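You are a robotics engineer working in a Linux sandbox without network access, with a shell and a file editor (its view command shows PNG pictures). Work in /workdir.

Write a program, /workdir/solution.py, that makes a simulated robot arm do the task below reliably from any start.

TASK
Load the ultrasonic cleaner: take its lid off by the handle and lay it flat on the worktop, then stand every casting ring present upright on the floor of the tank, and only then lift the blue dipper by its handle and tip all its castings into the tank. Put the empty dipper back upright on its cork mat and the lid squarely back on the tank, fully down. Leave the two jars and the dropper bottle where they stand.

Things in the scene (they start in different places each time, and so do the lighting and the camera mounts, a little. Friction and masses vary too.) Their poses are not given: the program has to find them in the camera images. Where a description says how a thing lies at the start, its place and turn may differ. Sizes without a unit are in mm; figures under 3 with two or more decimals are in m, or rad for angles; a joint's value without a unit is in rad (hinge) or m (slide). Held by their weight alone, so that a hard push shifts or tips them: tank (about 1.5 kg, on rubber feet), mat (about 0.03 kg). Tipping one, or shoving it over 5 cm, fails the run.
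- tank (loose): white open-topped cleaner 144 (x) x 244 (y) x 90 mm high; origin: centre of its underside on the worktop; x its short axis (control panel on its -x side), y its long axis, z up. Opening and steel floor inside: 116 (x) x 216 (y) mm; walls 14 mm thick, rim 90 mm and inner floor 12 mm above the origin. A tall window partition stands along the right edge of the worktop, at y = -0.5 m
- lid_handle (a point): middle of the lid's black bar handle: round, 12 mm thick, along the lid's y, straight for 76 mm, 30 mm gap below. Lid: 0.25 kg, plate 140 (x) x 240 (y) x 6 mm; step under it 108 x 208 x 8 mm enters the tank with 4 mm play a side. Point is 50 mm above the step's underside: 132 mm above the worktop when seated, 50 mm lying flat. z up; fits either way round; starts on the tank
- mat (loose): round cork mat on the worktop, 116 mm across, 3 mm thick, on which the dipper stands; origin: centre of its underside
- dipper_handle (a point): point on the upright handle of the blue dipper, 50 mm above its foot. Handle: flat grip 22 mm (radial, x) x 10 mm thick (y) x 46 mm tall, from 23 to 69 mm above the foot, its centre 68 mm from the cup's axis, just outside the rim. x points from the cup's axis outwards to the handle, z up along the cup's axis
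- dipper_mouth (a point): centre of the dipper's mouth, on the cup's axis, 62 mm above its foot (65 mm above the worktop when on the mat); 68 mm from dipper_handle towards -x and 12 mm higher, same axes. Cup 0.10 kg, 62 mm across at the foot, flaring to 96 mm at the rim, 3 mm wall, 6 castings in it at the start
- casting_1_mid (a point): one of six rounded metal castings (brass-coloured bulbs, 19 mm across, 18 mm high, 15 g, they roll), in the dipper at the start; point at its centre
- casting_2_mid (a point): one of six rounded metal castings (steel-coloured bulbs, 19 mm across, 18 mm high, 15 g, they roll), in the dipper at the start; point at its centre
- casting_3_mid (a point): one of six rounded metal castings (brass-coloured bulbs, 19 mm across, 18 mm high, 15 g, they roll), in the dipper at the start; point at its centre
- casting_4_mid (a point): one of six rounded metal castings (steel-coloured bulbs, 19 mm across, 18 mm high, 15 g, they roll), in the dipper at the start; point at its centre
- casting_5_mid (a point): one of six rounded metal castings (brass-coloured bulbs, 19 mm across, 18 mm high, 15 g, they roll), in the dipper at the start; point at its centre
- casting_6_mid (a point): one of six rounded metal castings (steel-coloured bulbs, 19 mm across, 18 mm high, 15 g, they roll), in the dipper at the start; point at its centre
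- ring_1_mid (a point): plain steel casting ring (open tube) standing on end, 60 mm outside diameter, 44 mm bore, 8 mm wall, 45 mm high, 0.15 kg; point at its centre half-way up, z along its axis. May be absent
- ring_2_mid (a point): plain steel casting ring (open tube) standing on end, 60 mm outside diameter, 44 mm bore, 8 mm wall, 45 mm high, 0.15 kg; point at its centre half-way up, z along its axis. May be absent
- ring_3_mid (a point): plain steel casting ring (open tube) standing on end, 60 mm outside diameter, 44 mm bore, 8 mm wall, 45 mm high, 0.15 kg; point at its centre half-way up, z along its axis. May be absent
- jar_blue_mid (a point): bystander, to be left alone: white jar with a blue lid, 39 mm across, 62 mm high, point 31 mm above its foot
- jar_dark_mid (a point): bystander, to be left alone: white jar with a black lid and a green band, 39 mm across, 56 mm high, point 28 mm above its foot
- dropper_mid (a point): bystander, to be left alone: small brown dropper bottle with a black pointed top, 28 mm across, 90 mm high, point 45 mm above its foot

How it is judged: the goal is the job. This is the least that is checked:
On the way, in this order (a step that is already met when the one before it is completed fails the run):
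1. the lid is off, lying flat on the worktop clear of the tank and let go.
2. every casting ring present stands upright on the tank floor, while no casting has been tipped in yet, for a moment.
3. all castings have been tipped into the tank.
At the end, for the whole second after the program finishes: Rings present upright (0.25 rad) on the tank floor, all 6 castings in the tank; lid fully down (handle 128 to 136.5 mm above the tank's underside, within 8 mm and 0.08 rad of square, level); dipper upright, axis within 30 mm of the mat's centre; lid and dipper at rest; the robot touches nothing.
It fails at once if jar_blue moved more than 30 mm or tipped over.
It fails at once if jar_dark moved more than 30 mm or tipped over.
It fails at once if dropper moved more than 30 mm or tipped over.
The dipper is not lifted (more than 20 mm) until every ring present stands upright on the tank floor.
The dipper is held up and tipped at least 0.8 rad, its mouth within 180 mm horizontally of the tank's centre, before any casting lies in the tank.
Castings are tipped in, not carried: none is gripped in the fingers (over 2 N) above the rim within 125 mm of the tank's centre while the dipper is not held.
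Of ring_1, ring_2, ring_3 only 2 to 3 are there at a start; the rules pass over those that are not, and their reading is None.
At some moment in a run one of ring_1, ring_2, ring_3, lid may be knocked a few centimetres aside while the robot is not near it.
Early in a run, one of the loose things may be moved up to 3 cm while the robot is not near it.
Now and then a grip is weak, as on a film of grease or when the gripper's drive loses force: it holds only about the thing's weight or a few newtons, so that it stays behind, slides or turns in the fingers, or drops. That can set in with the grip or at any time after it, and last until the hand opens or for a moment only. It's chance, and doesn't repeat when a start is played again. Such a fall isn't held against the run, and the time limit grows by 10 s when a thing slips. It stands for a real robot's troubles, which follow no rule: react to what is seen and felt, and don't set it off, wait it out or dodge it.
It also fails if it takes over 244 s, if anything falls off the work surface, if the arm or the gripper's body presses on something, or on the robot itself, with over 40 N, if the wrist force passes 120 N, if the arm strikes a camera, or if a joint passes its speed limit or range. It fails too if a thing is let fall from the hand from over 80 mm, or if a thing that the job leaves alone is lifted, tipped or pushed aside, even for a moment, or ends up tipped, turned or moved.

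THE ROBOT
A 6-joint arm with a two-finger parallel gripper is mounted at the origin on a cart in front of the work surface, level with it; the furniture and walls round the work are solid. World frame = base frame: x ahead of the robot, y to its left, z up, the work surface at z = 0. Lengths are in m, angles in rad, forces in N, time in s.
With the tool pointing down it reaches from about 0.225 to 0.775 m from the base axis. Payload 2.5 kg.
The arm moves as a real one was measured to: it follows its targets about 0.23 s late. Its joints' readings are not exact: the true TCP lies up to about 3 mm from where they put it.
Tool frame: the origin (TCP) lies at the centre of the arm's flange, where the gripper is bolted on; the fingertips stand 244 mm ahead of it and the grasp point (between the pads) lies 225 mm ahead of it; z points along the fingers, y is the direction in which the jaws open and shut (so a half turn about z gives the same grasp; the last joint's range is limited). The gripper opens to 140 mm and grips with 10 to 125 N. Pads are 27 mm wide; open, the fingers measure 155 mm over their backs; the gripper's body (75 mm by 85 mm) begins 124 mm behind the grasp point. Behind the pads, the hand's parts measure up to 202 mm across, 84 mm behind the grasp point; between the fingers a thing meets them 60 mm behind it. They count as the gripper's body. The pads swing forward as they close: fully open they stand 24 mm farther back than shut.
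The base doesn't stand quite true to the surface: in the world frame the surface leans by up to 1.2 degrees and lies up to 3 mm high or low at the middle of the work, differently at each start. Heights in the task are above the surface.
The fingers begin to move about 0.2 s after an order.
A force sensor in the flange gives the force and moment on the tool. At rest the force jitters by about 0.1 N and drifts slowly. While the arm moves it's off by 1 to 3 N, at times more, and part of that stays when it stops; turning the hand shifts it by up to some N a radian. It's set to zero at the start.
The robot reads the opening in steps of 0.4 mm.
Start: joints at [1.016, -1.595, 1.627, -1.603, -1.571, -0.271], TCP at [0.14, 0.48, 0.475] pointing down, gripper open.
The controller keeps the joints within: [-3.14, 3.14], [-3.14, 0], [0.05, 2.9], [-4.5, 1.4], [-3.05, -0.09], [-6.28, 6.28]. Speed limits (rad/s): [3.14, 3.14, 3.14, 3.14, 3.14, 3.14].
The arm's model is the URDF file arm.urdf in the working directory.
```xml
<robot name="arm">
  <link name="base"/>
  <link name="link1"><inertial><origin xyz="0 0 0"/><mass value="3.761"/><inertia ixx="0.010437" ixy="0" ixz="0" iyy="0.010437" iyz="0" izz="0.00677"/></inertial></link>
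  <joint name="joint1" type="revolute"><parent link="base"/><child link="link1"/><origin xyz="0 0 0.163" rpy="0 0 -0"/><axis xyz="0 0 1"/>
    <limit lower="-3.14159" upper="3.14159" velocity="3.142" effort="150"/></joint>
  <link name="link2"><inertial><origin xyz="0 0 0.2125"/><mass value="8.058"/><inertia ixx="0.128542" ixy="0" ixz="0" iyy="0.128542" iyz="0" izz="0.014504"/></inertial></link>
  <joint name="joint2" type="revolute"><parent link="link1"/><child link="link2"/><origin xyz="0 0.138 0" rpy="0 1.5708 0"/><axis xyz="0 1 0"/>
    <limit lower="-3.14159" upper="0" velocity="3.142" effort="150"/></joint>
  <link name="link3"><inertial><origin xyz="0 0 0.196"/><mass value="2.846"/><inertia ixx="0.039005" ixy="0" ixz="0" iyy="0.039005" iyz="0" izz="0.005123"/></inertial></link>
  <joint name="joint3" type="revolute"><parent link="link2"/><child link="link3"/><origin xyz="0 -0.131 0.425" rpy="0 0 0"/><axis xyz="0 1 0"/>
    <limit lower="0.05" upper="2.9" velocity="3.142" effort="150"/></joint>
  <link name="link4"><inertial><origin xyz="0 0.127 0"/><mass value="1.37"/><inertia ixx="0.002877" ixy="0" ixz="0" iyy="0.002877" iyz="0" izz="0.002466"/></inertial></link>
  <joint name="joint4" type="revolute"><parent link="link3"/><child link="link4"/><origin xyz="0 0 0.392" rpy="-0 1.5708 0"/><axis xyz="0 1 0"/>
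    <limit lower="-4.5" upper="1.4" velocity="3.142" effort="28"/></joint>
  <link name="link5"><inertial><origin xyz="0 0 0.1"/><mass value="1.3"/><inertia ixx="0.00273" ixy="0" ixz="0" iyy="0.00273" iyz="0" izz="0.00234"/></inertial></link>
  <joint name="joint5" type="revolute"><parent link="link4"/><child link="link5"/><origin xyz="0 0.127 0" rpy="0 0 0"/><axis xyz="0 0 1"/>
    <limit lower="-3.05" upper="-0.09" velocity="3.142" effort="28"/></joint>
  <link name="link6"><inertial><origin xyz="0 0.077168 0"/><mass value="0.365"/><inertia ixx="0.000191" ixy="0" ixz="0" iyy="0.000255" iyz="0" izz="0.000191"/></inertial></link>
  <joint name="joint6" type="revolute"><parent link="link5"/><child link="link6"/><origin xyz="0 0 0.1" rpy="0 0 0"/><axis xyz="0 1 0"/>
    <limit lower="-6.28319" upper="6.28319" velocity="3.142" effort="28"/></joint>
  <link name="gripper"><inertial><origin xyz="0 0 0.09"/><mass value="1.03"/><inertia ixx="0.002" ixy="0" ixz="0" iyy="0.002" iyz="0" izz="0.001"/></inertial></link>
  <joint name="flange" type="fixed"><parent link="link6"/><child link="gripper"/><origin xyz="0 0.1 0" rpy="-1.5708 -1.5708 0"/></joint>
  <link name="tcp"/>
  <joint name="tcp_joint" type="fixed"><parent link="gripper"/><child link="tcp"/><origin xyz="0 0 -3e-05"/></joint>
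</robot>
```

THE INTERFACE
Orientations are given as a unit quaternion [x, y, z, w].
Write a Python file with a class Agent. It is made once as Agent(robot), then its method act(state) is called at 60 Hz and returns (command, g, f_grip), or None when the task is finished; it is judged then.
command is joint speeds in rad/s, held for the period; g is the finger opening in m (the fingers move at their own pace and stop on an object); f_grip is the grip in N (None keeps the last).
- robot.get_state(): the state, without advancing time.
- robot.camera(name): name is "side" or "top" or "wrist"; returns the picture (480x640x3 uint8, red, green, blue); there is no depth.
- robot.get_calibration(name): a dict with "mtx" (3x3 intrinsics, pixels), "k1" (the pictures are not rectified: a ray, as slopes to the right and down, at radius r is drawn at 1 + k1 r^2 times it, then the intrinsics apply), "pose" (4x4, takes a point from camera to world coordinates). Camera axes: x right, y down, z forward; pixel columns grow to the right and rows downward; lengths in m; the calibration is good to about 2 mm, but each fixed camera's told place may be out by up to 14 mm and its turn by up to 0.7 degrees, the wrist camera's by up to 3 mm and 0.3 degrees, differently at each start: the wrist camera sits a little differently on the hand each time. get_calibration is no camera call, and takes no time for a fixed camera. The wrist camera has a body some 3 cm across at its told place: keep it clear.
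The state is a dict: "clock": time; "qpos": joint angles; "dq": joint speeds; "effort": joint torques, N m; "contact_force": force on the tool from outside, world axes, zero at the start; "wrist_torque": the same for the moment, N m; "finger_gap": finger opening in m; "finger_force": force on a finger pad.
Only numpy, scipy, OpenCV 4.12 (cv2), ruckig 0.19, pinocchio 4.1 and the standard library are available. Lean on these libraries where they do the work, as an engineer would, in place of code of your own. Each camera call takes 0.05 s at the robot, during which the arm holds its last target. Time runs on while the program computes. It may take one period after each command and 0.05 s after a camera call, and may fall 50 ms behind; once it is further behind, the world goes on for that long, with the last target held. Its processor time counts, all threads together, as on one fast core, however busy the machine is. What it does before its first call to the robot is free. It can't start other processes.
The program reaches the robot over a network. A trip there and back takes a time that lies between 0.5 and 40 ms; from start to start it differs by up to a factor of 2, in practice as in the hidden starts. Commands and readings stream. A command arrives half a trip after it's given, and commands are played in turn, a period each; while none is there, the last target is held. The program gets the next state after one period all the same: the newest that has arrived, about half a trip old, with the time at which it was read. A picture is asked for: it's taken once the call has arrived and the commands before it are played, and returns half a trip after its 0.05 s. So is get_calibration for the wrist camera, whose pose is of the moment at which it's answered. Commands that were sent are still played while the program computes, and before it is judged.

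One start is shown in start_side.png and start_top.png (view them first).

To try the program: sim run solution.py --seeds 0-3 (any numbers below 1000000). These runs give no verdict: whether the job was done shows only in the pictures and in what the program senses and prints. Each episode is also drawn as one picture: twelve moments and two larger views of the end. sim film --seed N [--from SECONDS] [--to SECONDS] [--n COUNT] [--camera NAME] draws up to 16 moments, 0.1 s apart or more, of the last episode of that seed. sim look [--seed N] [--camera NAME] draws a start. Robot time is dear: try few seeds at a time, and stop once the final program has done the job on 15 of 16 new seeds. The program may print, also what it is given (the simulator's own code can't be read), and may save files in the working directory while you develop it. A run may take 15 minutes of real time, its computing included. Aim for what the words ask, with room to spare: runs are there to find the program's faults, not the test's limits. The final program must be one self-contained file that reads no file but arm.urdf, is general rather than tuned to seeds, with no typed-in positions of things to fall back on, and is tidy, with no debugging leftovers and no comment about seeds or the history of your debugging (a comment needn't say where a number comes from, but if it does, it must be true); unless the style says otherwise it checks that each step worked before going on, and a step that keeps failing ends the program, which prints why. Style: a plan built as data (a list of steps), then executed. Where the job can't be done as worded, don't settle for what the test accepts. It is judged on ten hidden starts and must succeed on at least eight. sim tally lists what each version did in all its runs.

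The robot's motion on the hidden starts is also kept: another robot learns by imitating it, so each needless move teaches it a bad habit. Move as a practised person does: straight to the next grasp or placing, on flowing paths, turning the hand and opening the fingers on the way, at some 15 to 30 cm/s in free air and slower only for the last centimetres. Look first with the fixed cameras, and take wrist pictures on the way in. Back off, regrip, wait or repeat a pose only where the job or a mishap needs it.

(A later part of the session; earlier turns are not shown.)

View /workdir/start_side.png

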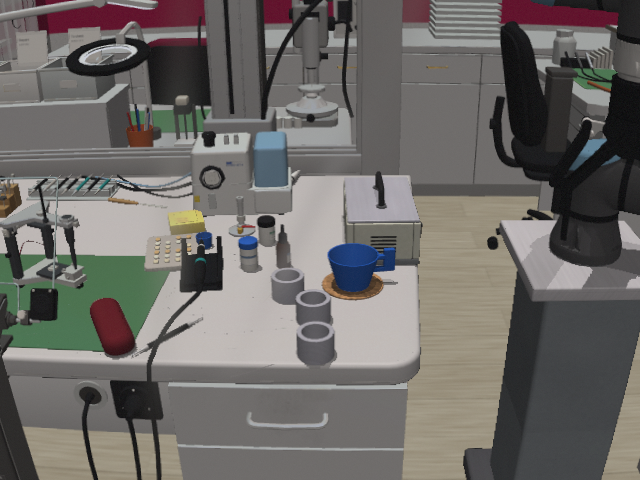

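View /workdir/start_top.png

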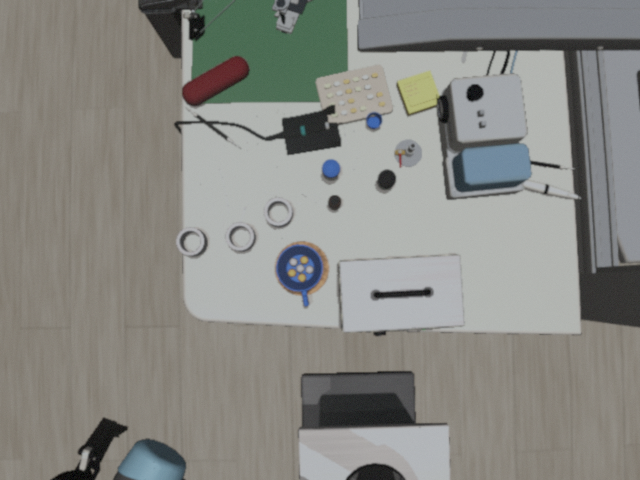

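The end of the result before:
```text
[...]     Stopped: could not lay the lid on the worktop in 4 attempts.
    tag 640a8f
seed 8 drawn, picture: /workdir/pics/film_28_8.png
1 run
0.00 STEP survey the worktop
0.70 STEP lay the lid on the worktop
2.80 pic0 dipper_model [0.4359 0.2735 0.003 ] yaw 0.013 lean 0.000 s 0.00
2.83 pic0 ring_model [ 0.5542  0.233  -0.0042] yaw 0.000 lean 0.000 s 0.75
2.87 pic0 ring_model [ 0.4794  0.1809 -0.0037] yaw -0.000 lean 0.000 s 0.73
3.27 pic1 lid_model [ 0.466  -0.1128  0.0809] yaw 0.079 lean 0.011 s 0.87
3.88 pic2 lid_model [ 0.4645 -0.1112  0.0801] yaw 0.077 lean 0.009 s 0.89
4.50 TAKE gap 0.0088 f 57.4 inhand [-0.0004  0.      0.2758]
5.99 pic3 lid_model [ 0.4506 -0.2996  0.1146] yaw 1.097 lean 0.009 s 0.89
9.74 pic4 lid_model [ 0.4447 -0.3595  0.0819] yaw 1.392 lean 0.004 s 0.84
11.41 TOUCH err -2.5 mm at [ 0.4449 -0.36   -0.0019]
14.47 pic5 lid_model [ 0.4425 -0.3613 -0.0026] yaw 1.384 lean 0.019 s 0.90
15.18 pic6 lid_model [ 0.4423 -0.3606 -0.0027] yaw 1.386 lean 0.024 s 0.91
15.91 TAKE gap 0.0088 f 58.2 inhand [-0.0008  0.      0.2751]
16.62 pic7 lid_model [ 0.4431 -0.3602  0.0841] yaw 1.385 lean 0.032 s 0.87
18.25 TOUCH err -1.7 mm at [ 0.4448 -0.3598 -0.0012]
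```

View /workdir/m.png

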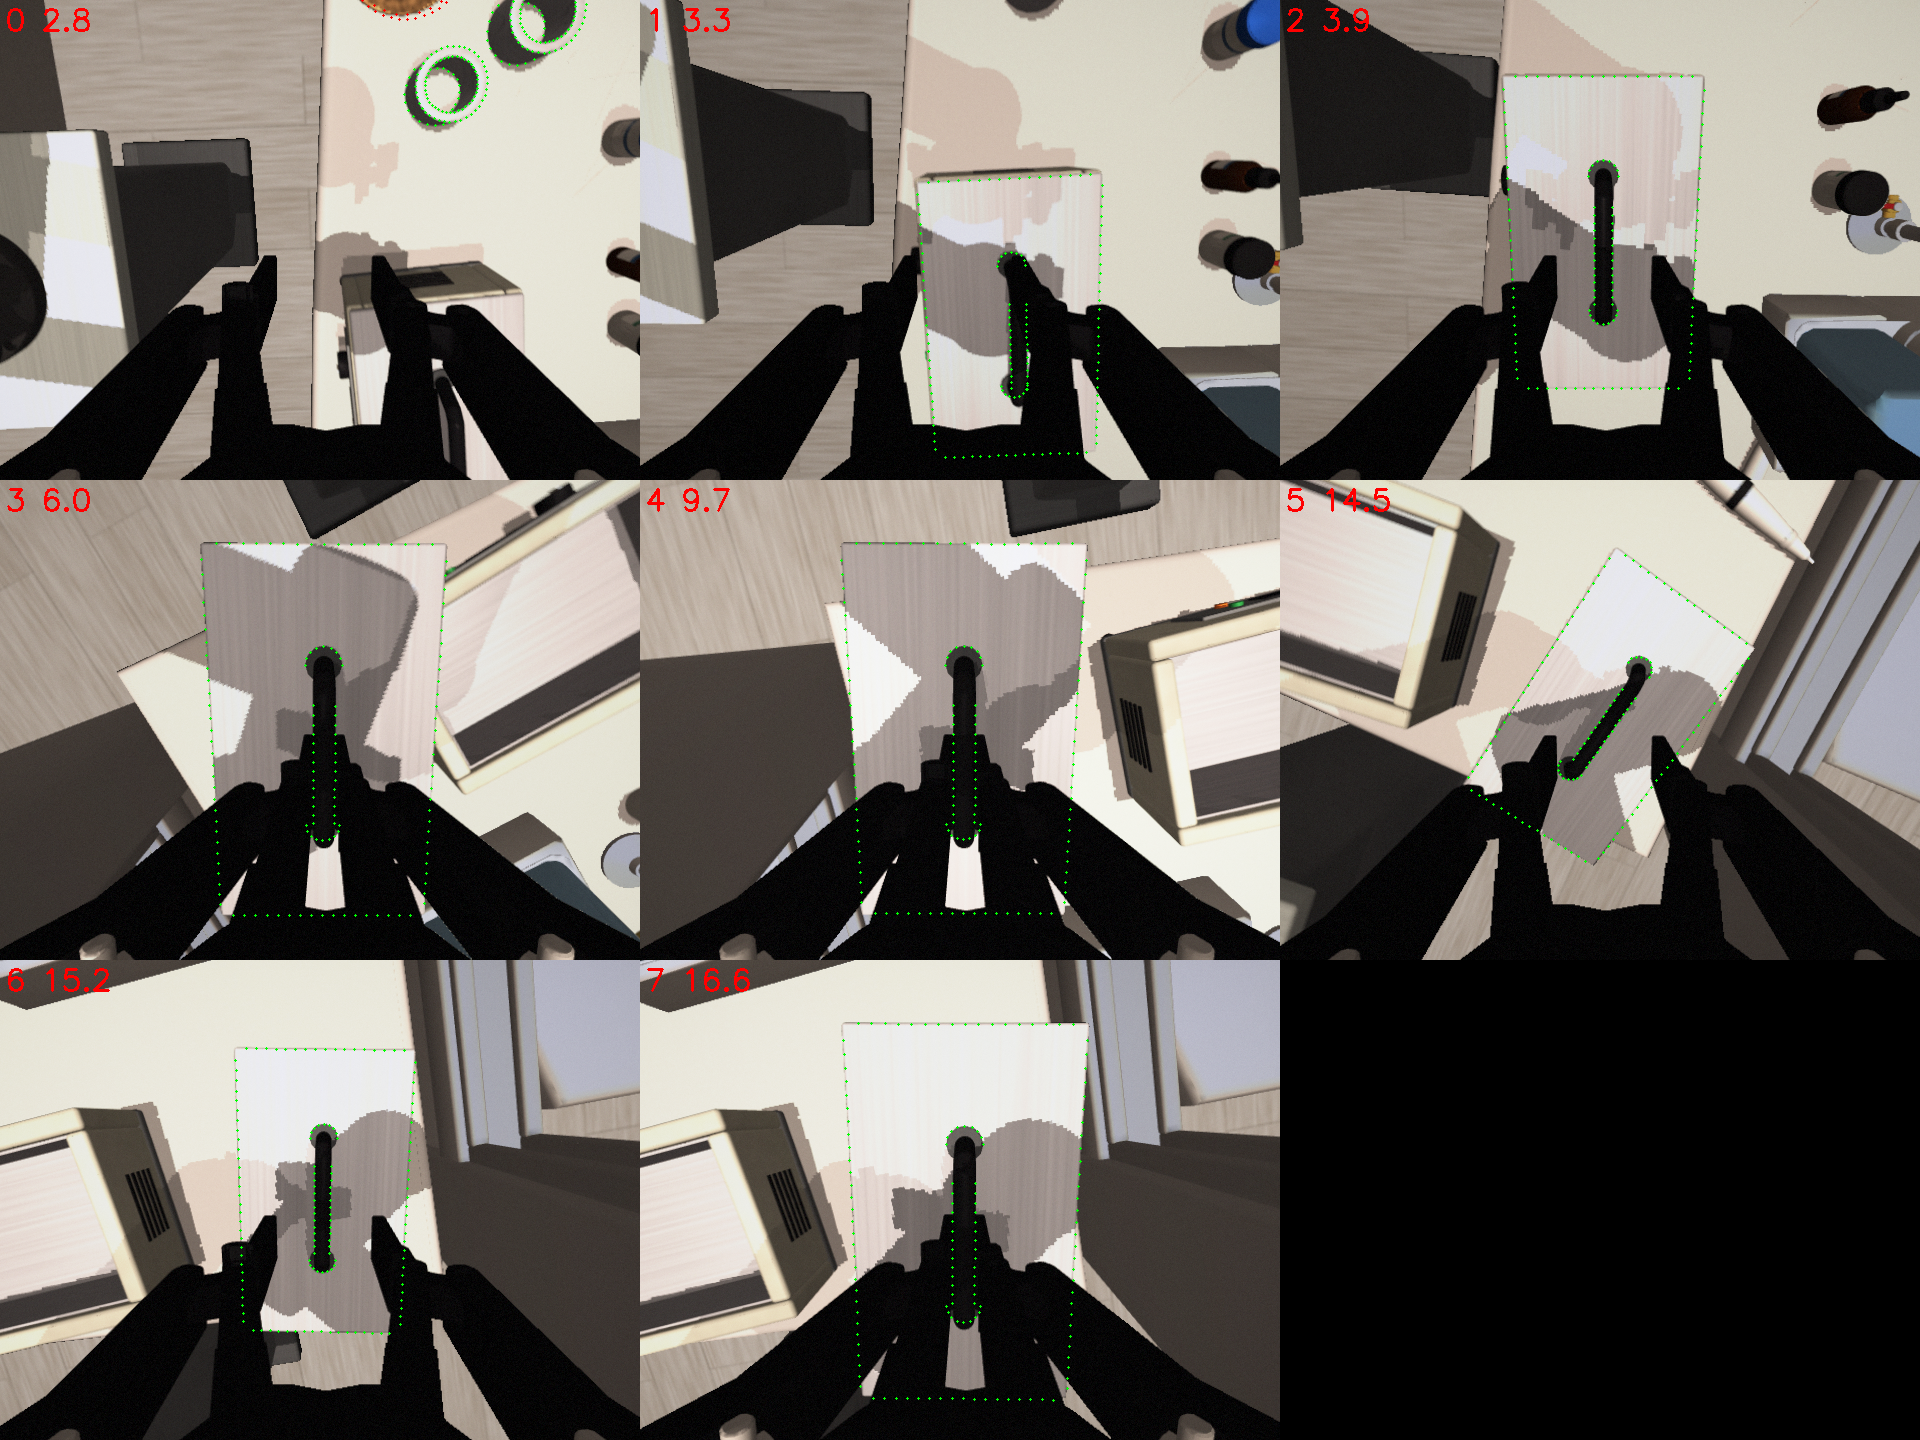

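```bash
cd /workdir; cat > tr.py <<'E'
import pickle,sys,numpy as np,solution as S
np.set_printoptions(precision=4,suppress=True,linewidth=200)
d=pickle.load(open(f'data/run{sys.argv[1]}.pkl','rb'));A=S.Arm();k=int(sys.argv[4]) if len(sys.argv)>4 else 1
for st,h,g,held,pv in [l for l in d['log'] if float(sys.argv[2])<=l[0]['clock']<=float(sys.argv[3])][::k]:
    print(f"{st['clock']:.2f}",h,S.apply(A.flange(st['qpos']),pv),g,f"{st['finger_gap']:.4f} {st['finger_force']:.1f}",st['contact_force'].round(1),st['wrist_torque'].round(2),int(held))
E
python tr.py 8 4 4.8 2; python tr.py 8 7.4 8.2;python tr.py 8 11.2 11.9
```

```text
4.00 [ 0.4647 -0.1111  0.1407  1.6485  0.    ] [ 0.4656 -0.1123  0.1568] 0.055 0.0551 0.0 [ 1.8 -0.7  0.1] [-0.03 -0.02  0.05] 0
4.03 [ 0.4644 -0.1108  0.1368  1.6482  0.    ] [ 0.4655 -0.1121  0.152 ] 0.055 0.0551 0.0 [1.8 0.4 0.8] [-0.02 -0.02  0.03] 0
4.07 [ 0.4644 -0.1108  0.1339  1.6482  0.    ] [ 0.4652 -0.1118  0.1473] 0.055 0.0551 0.0 [ 2.   0.2 -0.1] [-0.02 -0.01  0.03] 0
4.10 [ 0.4644 -0.1108  0.1321  1.6482  0.    ] [ 0.4648 -0.1114  0.1429] 0.0 0.0551 0.0 [ 1.8 -0.1 -1.4] [0.01 0.01 0.03] 0
4.13 [ 0.4644 -0.1108  0.1312  1.6482  0.    ] [ 0.4645 -0.1111  0.1391] 0.0 0.0551 0.0 [ 1.8 -0.1 -1.1] [0.02 0.02 0.04] 0
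4.17 [ 0.4644 -0.1108  0.1309  1.6482  0.    ] [ 0.4643 -0.1109  0.1361] 0.0 0.0551 0.0 [ 1.7 -0.9 -1.2] [0.01 0.03 0.04] 0
4.20 [ 0.4644 -0.1108  0.1309  1.6482  0.    ] [ 0.4642 -0.1108  0.1339] 0.0 0.0551 0.0 [ 1.2 -0.5 -0.9] [-0.01  0.01  0.03] 0
4.23 [ 0.4644 -0.1108  0.1309  1.6482  0.    ] [ 0.4642 -0.1108  0.1324] 0.0 0.0551 0.0 [ 1.4 -0.3 -0.7] [0.   0.01 0.03] 0
4.27 [ 0.4644 -0.1108  0.1309  1.6482  0.    ] [ 0.4642 -0.1108  0.1316] 0.0 0.0551 0.0 [ 2.3 -0.4 -0.6] [-0.01  0.    0.03] 0
4.30 [ 0.4644 -0.1108  0.1309  1.6482  0.    ] [ 0.4643 -0.1107  0.1311] 0.0 0.0551 0.0 [ 2.3 -0.3  0. ] [-0.01  0.01  0.04] 0
4.33 [ 0.4644 -0.1108  0.1309  1.6482  0.    ] [ 0.4643 -0.1108  0.1309] 0.0 0.0491 0.0 [ 2.6 -0.3 -0.3] [-0.02  0.    0.04] 0
4.37 [ 0.4644 -0.1108  0.1309  1.6482  0.    ] [ 0.4643 -0.1108  0.1308] 0.0 0.0411 0.0 [ 2.3 -0.3  0. ] [-0.01  0.01  0.04] 0
4.40 [ 0.4644 -0.1108  0.1309  1.6482  0.    ] [ 0.4643 -0.1108  0.1308] 0.0 0.0327 0.0 [ 2.4 -0.5  0.2] [-0.01  0.    0.04] 0
4.43 [ 0.4644 -0.1108  0.1309  1.6482  0.    ] [ 0.4644 -0.1108  0.1307] 0.0 0.0243 0.0 [ 2.5 -0.6  0.3] [-0.    0.01  0.04] 0
4.47 [ 0.4644 -0.1108  0.1309  1.6482  0.    ] [ 0.4643 -0.1108  0.1307] 0.0 0.0160 0.0 [ 2.2 -0.4  0.4] [0.   0.01 0.05] 0
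4.50 [ 0.4644 -0.1108  0.1309  1.6482  0.    ] [ 0.4644 -0.1108  0.1309] 0.0 0.0088 57.4 [-0.2  0.9 10.9] [0.53 0.86 0.05] 1
4.53 [ 0.4644 -0.1108  0.131   1.6482  0.    ] [ 0.4645 -0.1109  0.131 ] 0.0 0.0088 59.1 [ 1.8 -0.2  2.6] [0.06 0.14 0.05] 1
4.57 [ 0.4644 -0.1108  0.1316  1.6482  0.    ] [ 0.4645 -0.1109  0.131 ] 0.0 0.0088 59.1 [ 2.1 -0.4  2.5] [0.05 0.08 0.05] 1
4.60 [ 0.4644 -0.1108  0.133   1.6482  0.    ] [ 0.4645 -0.1108  0.131 ] 0.0 0.0088 59.0 [ 2.4 -0.7  1.2] [-0.04 -0.09  0.04] 1
4.63 [ 0.4644 -0.1108  0.1353  1.6482  0.    ] [ 0.4643 -0.1108  0.131 ] 0.0 0.0088 58.6 [ 2.4 -0.4 -2.4] [-0.02 -0.02  0.03] 1
4.67 [ 0.4644 -0.1108  0.1386  1.6482  0.    ] [ 0.4642 -0.1107  0.1314] 0.0 0.0088 58.6 [ 2.1 -0.  -2.9] [-0.01  0.03  0.03] 1
4.70 [ 0.4644 -0.1108  0.1426  1.6482  0.    ] [ 0.4641 -0.1107  0.1323] 0.0 0.0088 58.6 [ 2.1  0.4 -3.8] [-0.01  0.02  0.04] 1
4.73 [ 0.4644 -0.1108  0.1469  1.6482  0.    ] [ 0.464  -0.1106  0.1339] 0.0 0.0088 58.6 [ 2.3 -0.5 -4.8] [-0.    0.02  0.03] 1
4.77 [ 0.4644 -0.1108  0.1512  1.6482  0.    ] [ 0.464  -0.1106  0.1364] 0.0 0.0088 58.6 [ 1.9 -0.3 -4.4] [-0.01  0.01  0.04] 1
4.80 [ 0.4644 -0.1108  0.1554  1.6484  0.    ] [ 0.464  -0.1106  0.1396] 0.0 0.0088 58.6 [ 2.3  0.  -4.3] [-0.01  0.01  0.04] 1
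7.41 [ 0.4449 -0.3594  0.0547  2.9604  0.    ] [ 0.4448 -0.3593  0.057 ] 0.0 0.0088 58.6 [ 7.5  1.6 -2.4] [-0.03 -0.    0.13] 1
7.42 [ 0.4449 -0.3594  0.0543  2.9604  0.    ] [ 0.4448 -0.3592  0.0567] 0.0 0.0088 58.6 [ 8.   2.1 -2.1] [-0.01  0.01  0.14] 1
7.44 [ 0.4449 -0.3594  0.054   2.9604  0.    ] [ 0.4448 -0.3592  0.0564] 0.0 0.0088 58.6 [ 7.9  2.  -2.5] [-0.02  0.    0.13] 1
7.46 [ 0.4449 -0.3594  0.0537  2.9604  0.    ] [ 0.4448 -0.3592  0.056 ] 0.0 0.0088 58.6 [ 8.3  2.2 -2. ] [-0.01  0.    0.14] 1
7.47 [ 0.4449 -0.3594  0.0533  2.9604  0.    ] [ 0.4448 -0.3593  0.0557] 0.0 0.0088 58.6 [ 8.2  2.6 -1.5] [-0.02  0.    0.13] 1
7.49 [ 0.4449 -0.3594  0.053   2.9604  0.    ] [ 0.4448 -0.3592  0.0554] 0.0 0.0088 58.6 [ 8.2  2.6 -1.2] [-0.02  0.    0.13] 1
7.51 [ 0.4449 -0.3594  0.0527  2.9604  0.    ] [ 0.4448 -0.3592  0.0551] 0.0 0.0088 58.6 [ 8.7  2.4 -1.8] [-0.02  0.01  0.14] 1
7.53 [ 0.4449 -0.3594  0.0523  2.9604  0.    ] [ 0.4447 -0.3592  0.0547] 0.0 0.0088 58.6 [ 8.4  2.3 -1.5] [-0.02 -0.    0.14] 1
7.54 [ 0.4449 -0.3594  0.052   2.9604  0.    ] [ 0.4448 -0.3593  0.0544] 0.0 0.0088 58.6 [ 8.7  2.3 -1.9] [-0.02 -0.    0.13] 1
7.56 [ 0.4449 -0.3594  0.0517  2.9604  0.    ] [ 0.4447 -0.3593  0.054 ] 0.0 0.0088 58.6 [ 8.2  2.6 -2.1] [-0.02  0.01  0.14] 1
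7.58 [ 0.4449 -0.3594  0.0513  2.9604  0.    ] [ 0.4448 -0.3592  0.0537] 0.0 0.0088 58.6 [ 8.4  2.9 -2.3] [-0.02  0.    0.14] 1
7.59 [ 0.4449 -0.3594  0.051   2.9604  0.    ] [ 0.4448 -0.3592  0.0534] 0.0 0.0088 58.6 [ 8.7  2.4 -1.8] [-0.02  0.    0.14] 1
7.61 [ 0.4449 -0.3594  0.0507  2.9604  0.    ] [ 0.4448 -0.3592  0.053 ] 0.0 0.0088 58.6 [ 8.4  3.  -2.1] [-0.01 -0.    0.14] 1
7.62 [ 0.4449 -0.3594  0.0503  2.9604  0.    ] [ 0.4447 -0.3592  0.0527] 0.0 0.0088 58.6 [ 8.4  2.5 -2.3] [-0.02  0.    0.14] 1
7.64 [ 0.4449 -0.3594  0.05    2.9604  0.    ] [ 0.4448 -0.3593  0.0524] 0.0 0.0088 58.6 [ 8.2  2.9 -2.3] [-0.01  0.01  0.13] 1
7.66 [ 0.4449 -0.3594  0.0497  2.9604  0.    ] [ 0.4448 -0.3592  0.052 ] 0.0 0.0088 58.6 [ 8.1  3.1 -2.4] [-0.02  0.    0.14] 1
7.67 [ 0.4449 -0.3594  0.0493  2.9604  0.    ] [ 0.4448 -0.3592  0.0517] 0.0 0.0088 58.6 [ 8.1  2.8 -2.2] [-0.02  0.01  0.13] 1
7.69 [ 0.4449 -0.3594  0.049   2.9604  0.    ] [ 0.4448 -0.3592  0.0514] 0.0 0.0088 58.6 [ 8.1  2.1 -2.4] [-0.01  0.01  0.13] 1
7.71 [ 0.4449 -0.3594  0.0487  2.9604  0.    ] [ 0.4448 -0.3592  0.051 ] 0.0 0.0088 58.6 [ 7.7  2.9 -2.4] [-0.02  0.01  0.13] 1
7.72 [ 0.4449 -0.3594  0.0483  2.9604  0.    ] [ 0.4448 -0.3592  0.0507] 0.0 0.0088 58.6 [ 7.8  3.  -2.7] [-0.01  0.    0.13] 1
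7.74 [ 0.4449 -0.3594  0.048   2.9604  0.    ] [ 0.4448 -0.3592  0.0504] 0.0 0.0088 58.6 [ 8.6  2.5 -1.9] [-0.02  0.    0.14] 1
7.76 [ 0.4449 -0.3594  0.0477  2.9604  0.    ] [ 0.4448 -0.3593  0.05  ] 0.0 0.0088 58.6 [ 8.4  3.  -1.9] [-0.06 -0.04  0.15] 1
7.78 [ 0.4449 -0.3594  0.0473  2.9604  0.    ] [ 0.4448 -0.3592  0.0497] 0.0 0.0088 58.6 [ 8.3  2.7 -1.8] [-0.02  0.05  0.13] 1
7.79 [ 0.4449 -0.3594  0.047   2.9604  0.    ] [ 0.4448 -0.3593  0.0494] 0.0 0.0088 58.7 [ 8.8  2.6 -0.8] [0.02 0.02 0.13] 1
7.81 [ 0.4449 -0.3594  0.0467  2.9604  0.    ] [ 0.4448 -0.3593  0.0491] 0.0 0.0088 58.8 [ 9.1  2.4 -0. ] [0.04 0.02 0.12] 1
7.83 [ 0.4449 -0.3594  0.0464  2.9604  0.    ] [ 0.4448 -0.3593  0.0488] 0.0 0.0088 61.0 [ 7.   5.4 16. ] [0.82 0.71 0.13] 1
7.84 [ 0.4449 -0.3594  0.0461  2.9604  0.    ] [ 0.4449 -0.3594  0.0487] 0.0 0.0088 60.4 [ 5.   6.1 15.9] [1.21 1.14 0.13] 1
7.86 [ 0.4449 -0.3594  0.0458  2.9604  0.    ] [ 0.445  -0.3596  0.0486] 0.0 0.0088 60.8 [ 4.9  6.7 19.3] [1.47 1.28 0.13] 1
7.88 [ 0.4449 -0.3594  0.0457  2.9604  0.    ] [ 0.4451 -0.3597  0.0486] 0.0 0.0088 61.2 [ 4.6  7.2 23.1] [1.68 1.48 0.13] 1
7.89 [ 0.4449 -0.3594  0.0457  2.9604  0.    ] [ 0.4452 -0.3598  0.0485] 0.0 0.0088 61.6 [ 4.   7.7 26.8] [1.92 1.68 0.13] 1
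7.91 [ 0.4449 -0.3594  0.0457  2.9604  0.    ] [ 0.4453 -0.3599  0.0485] 0.0 0.0088 62.0 [ 3.6  8.4 30.1] [2.14 1.87 0.14] 1
7.92 [ 0.4449 -0.3594  0.0457  2.9604  0.    ] [ 0.4454 -0.36    0.0484] 0.0 0.0088 62.3 [ 3.1  8.6 33.4] [2.32 2.01 0.13] 1
7.94 [ 0.4449 -0.3594  0.0457  2.9604  0.    ] [ 0.4455 -0.3601  0.0484] 0.0 0.0088 62.5 [ 2.5  9.2 35.2] [2.44 2.12 0.13] 1
7.96 [ 0.4449 -0.3594  0.0457  2.9604  0.    ] [ 0.4456 -0.3603  0.0484] 0.0 0.0088 62.6 [ 2.1  9.8 36.5] [2.51 2.18 0.13] 1
7.97 [ 0.4449 -0.3594  0.0457  2.9604  0.    ] [ 0.4456 -0.3603  0.0484] 0.0 0.0088 62.7 [ 2.2  9.7 37.5] [2.55 2.22 0.14] 1
7.99 [ 0.4449 -0.3594  0.0457  2.9604  0.    ] [ 0.4457 -0.3604  0.0484] 0.0 0.0088 62.7 [ 2.3 10.1 37.8] [2.57 2.25 0.13] 1
8.01 [ 0.4449 -0.3594  0.0457  2.9604  0.    ] [ 0.4457 -0.3604  0.0484] 0.0 0.0088 62.7 [ 2.2  9.9 38. ] [2.55 2.24 0.13] 1
8.03 [ 0.4449 -0.3594  0.0457  2.9604  0.    ] [ 0.4457 -0.3604  0.0484] 0.0 0.0088 62.7 [ 2.1 10.  37.9] [2.58 2.25 0.13] 1
8.04 [ 0.4449 -0.3594  0.0457  2.9604  0.    ] [ 0.4457 -0.3605  0.0484] 0.0 0.0088 62.7 [ 2.   9.7 38.1] [2.59 2.27 0.12] 1
8.06 [ 0.4449 -0.3594  0.0457  2.9604  0.    ] [ 0.4457 -0.3604  0.0483] 0.0 0.0088 62.8 [ 2.   9.9 38.2] [2.6  2.27 0.12] 1
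8.07 [ 0.4449 -0.3594  0.0457  2.9604  0.    ] [ 0.4458 -0.3605  0.0484] 0.0 0.0088 62.8 [ 2.2  9.9 38.1] [2.6  2.28 0.12] 1
8.09 [ 0.4449 -0.3594  0.0457  2.9604  0.    ] [ 0.4458 -0.3605  0.0484] 0.0 0.0088 62.8 [ 2.   9.6 38.5] [2.6  2.29 0.12] 1
8.11 [ 0.4449 -0.3594  0.0457  2.9604  0.    ] [ 0.4458 -0.3605  0.0484] 0.0 0.0088 62.8 [ 1.8  9.9 38.6] [2.61 2.29 0.12] 1
8.12 [ 0.4449 -0.3594  0.0457  2.9604  0.    ] [ 0.4458 -0.3605  0.0484] 0.0 0.0088 62.8 [ 1.8  9.9 38.6] [2.6  2.29 0.12] 1
8.14 [ 0.4449 -0.3594  0.0457  2.9604  0.    ] [ 0.4458 -0.3605  0.0483] 0.0 0.0088 62.8 [ 1.8  9.9 38.4] [2.62 2.28 0.13] 1
8.16 [ 0.4449 -0.3594  0.0457  2.9604  0.    ] [ 0.4458 -0.3605  0.0483] 0.0 0.0088 62.8 [ 2.1  9.7 38.4] [2.61 2.29 0.13] 1
8.18 [ 0.4449 -0.3594  0.0457  2.9604  0.    ] [ 0.4458 -0.3605  0.0483] 0.0 0.0088 62.8 [ 1.8  9.8 38.4] [2.62 2.29 0.12] 1
8.19 [ 0.4449 -0.3594  0.0457  2.9604  0.    ] [ 0.4458 -0.3605  0.0483] 0.0 0.0088 62.8 [ 1.8  9.4 38.7] [2.62 2.28 0.13] 1
11.21 [ 0.4451 -0.3598  0.0503  2.9568  0.    ] [ 0.445  -0.3596  0.0527] 0.0 0.0088 58.6 [ 8.   2.7 -2.7] [-0.    0.    0.14] 1
11.22 [ 0.4451 -0.3598  0.0499  2.9568  0.    ] [ 0.445  -0.3597  0.0523] 0.0 0.0088 58.6 [ 8.3  2.9 -2.5] [-0.01  0.01  0.14] 1
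11.24 [ 0.4451 -0.3598  0.0496  2.9568  0.    ] [ 0.445  -0.3596  0.052 ] 0.0 0.0088 58.6 [ 8.2  2.7 -3. ] [-0.01  0.01  0.14] 1
11.26 [ 0.4451 -0.3598  0.0493  2.9568  0.    ] [ 0.445  -0.3596  0.0517] 0.0 0.0088 58.6 [ 8.5  2.8 -2.5] [-0.01  0.01  0.13] 1
11.28 [ 0.4451 -0.3598  0.0489  2.9568  0.    ] [ 0.445  -0.3596  0.0513] 0.0 0.0088 58.6 [ 8.5  3.2 -2.4] [-0.01  0.01  0.14] 1
11.29 [ 0.4451 -0.3598  0.0486  2.9568  0.    ] [ 0.445  -0.3596  0.051 ] 0.0 0.0088 58.6 [ 8.4  2.7 -2.2] [-0.01  0.01  0.14] 1
11.31 [ 0.4451 -0.3598  0.0483  2.9568  0.    ] [ 0.445  -0.3597  0.0506] 0.0 0.0088 58.6 [ 8.   2.6 -2.2] [-0.01  0.01  0.13] 1
11.32 [ 0.4451 -0.3598  0.0479  2.9568  0.    ] [ 0.445  -0.3596  0.0503] 0.0 0.0088 58.6 [ 8.4  2.4 -2.6] [-0.01  0.01  0.14] 1
11.34 [ 0.4451 -0.3598  0.0476  2.9568  0.    ] [ 0.445  -0.3596  0.05  ] 0.0 0.0088 58.6 [ 8.6  1.9 -2.5] [-0.02  0.    0.14] 1
11.36 [ 0.4451 -0.3598  0.0473  2.9568  0.    ] [ 0.445  -0.3596  0.0497] 0.0 0.0088 58.6 [ 8.6  1.6 -2.2] [0.01 0.05 0.14] 1
11.38 [ 0.4451 -0.3598  0.0469  2.9568  0.    ] [ 0.445  -0.3597  0.0494] 0.0 0.0088 58.7 [ 9.1  1.7 -1.3] [0.02 0.02 0.13] 1
11.39 [ 0.4451 -0.3598  0.0466  2.9568  0.    ] [ 0.445  -0.3596  0.049 ] 0.0 0.0088 58.8 [ 9.   2.1 -1. ] [0.05 0.04 0.13] 1
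11.41 [ 0.4451 -0.3598  0.0488  2.9568  0.    ] [ 0.4451 -0.3597  0.0488] 0.055 0.0088 60.6 [ 5.6  6.  14.8] [1.34 1.25 0.13] 0
11.43 [ 0.4451 -0.3598  0.0488  2.9568  0.    ] [ 0.4451 -0.3598  0.0486] 0.055 0.0088 60.6 [ 5.   6.9 17. ] [1.39 1.29 0.13] 0
11.44 [ 0.4451 -0.3598  0.0488  2.9568  0.    ] [ 0.4452 -0.3599  0.0486] 0.055 0.0088 60.9 [ 4.6  7.  19.4] [1.49 1.31 0.13] 0
11.46 [ 0.4451 -0.3598  0.0488  2.9568  0.    ] [ 0.4453 -0.3601  0.0486] 0.055 0.0088 61.2 [ 4.7  7.  22.5] [1.63 1.44 0.13] 0
11.47 [ 0.4451 -0.3598  0.0488  2.9568  0.    ] [ 0.4453 -0.3601  0.0487] 0.055 0.0088 60.0 [ 6.6  4.9 11.7] [0.93 0.76 0.11] 0
11.49 [ 0.4451 -0.3598  0.0488  2.9568  0.    ] [ 0.4453 -0.3601  0.0488] 0.055 0.0088 59.0 [9.9 1.6 1.6] [-0.13 -0.1   0.13] 0
11.51 [ 0.4451 -0.3598  0.0488  2.9568  0.    ] [ 0.4453 -0.36    0.0489] 0.055 0.0088 59.0 [8.9 2.1 1.5] [-0.1  -0.    0.13] 0
11.53 [ 0.4451 -0.3598  0.0488  2.9568  0.    ] [ 0.4453 -0.36    0.0489] 0.055 0.0088 59.0 [9.4 1.8 1.2] [-0.13 -0.02  0.13] 0
11.54 [ 0.4451 -0.3598  0.0488  2.9568  0.    ] [ 0.4452 -0.36    0.0488] 0.055 0.0088 59.0 [9.2 1.5 0.9] [-0.12 -0.02  0.14] 0
11.56 [ 0.4451 -0.3598  0.0488  2.9568  0.    ] [ 0.4452 -0.3599  0.0488] 0.055 0.0088 59.0 [9.3 1.6 0.8] [-0.12 -0.    0.14] 0
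11.57 [ 0.4451 -0.3598  0.0488  2.9568  0.    ] [ 0.4452 -0.3599  0.0488] 0.055 0.0088 59.0 [8.9 1.6 0.6] [-0.12 -0.    0.14] 0
11.59 [ 0.4451 -0.3598  0.0488  2.9568  0.    ] [ 0.4452 -0.3599  0.0488] 0.055 0.0088 58.9 [9.  1.6 0.8] [-0.12  0.    0.13] 0
11.61 [ 0.4451 -0.3598  0.0488  2.9568  0.    ] [ 0.4452 -0.3599  0.0489] 0.055 0.0088 58.9 [9.3 1.3 0.8] [-0.13 -0.    0.13] 0
11.62 [ 0.4451 -0.3598  0.049   2.9568  0.    ] [ 0.4452 -0.3599  0.0488] 0.055 0.0112 12.3 [ 8.5  2.1 -1.4] [-0.02  0.11  0.15] 0
11.64 [ 0.4451 -0.3598  0.0492  2.9568  0.    ] [ 0.4451 -0.3599  0.0488] 0.055 0.0148 0.0 [ 8.4  2.  -0.5] [0.01 0.01 0.13] 0
11.66 [ 0.4451 -0.3598  0.0496  2.9568  0.    ] [ 0.4451 -0.3598  0.0487] 0.055 0.0188 0.0 [ 8.6  2.1 -0.3] [0.01 0.01 0.13] 0
11.68 [ 0.4451 -0.3598  0.0501  2.9568  0.    ] [ 0.4451 -0.3598  0.0487] 0.055 0.0227 0.0 [ 8.6  1.9 -0.2] [0.   0.   0.14] 0
11.69 [ 0.4451 -0.3598  0.0509  2.9568  0.    ] [ 0.4451 -0.3598  0.0488] 0.055 0.0271 0.0 [ 8.3  2.1 -0.3] [0.01 0.   0.14] 0
11.71 [ 0.4451 -0.3598  0.052   2.9568  0.    ] [ 0.4451 -0.3598  0.0488] 0.055 0.0311 0.0 [ 8.4  2.1 -0.4] [-0.    0.01  0.13] 0
11.72 [ 0.4451 -0.3598  0.0533  2.9568  0.    ] [ 0.445  -0.3597  0.0489] 0.055 0.0355 0.0 [ 8.6  2.2 -0.5] [ 0.   -0.    0.14] 0
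11.74 [ 0.4451 -0.3598  0.0549  2.9568  0.    ] [ 0.445  -0.3597  0.0491] 0.055 0.0395 0.0 [ 8.6  2.1 -0.4] [-0.01 -0.    0.12] 0
11.76 [ 0.4451 -0.3598  0.0568  2.9568  0.    ] [ 0.445  -0.3597  0.0494] 0.055 0.0439 0.0 [ 8.3  2.4 -0.4] [-0.    0.    0.12] 0
11.78 [ 0.4451 -0.3598  0.0589  2.9568  0.    ] [ 0.445  -0.3597  0.0498] 0.055 0.0479 0.0 [ 8.4  1.9 -0.5] [0.   0.01 0.13] 0
11.79 [ 0.4451 -0.3598  0.0613  2.9568  0.    ] [ 0.445  -0.3597  0.0504] 0.055 0.0519 0.0 [ 8.5  1.7 -0.5] [0.   0.01 0.12] 0
11.81 [ 0.4451 -0.3598  0.064   2.9568  0.    ] [ 0.445  -0.3596  0.0511] 0.055 0.0543 0.0 [ 8.5  1.9 -0.5] [-0.    0.01  0.13] 0
11.82 [ 0.4451 -0.3598  0.067   2.9568  0.    ] [ 0.4449 -0.3596  0.0521] 0.055 0.0547 0.0 [ 8.1  1.8 -1.2] [-0.    0.01  0.13] 0
11.84 [ 0.4451 -0.3598  0.0703  2.9568  0.    ] [ 0.4449 -0.3596  0.0533] 0.055 0.0551 0.0 [ 8.2  2.6 -1.1] [0.   0.01 0.13] 0
11.86 [ 0.4451 -0.3598  0.0737  2.9568  0.    ] [ 0.4449 -0.3596  0.0547] 0.055 0.0551 0.0 [ 8.3  2.1 -1.8] [ 0.01 -0.    0.13] 0
11.88 [ 0.4451 -0.3598  0.0774  2.9568  0.    ] [ 0.4449 -0.3595  0.0564] 0.055 0.0551 0.0 [ 8.3  2.4 -0.8] [-0.    0.01  0.13] 0
11.89 [ 0.4451 -0.3598  0.0811  2.9568  0.    ] [ 0.4449 -0.3595  0.0584] 0.055 0.0551 0.0 [ 8.8  2.  -1.3] [-0.    0.01  0.14] 0
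```

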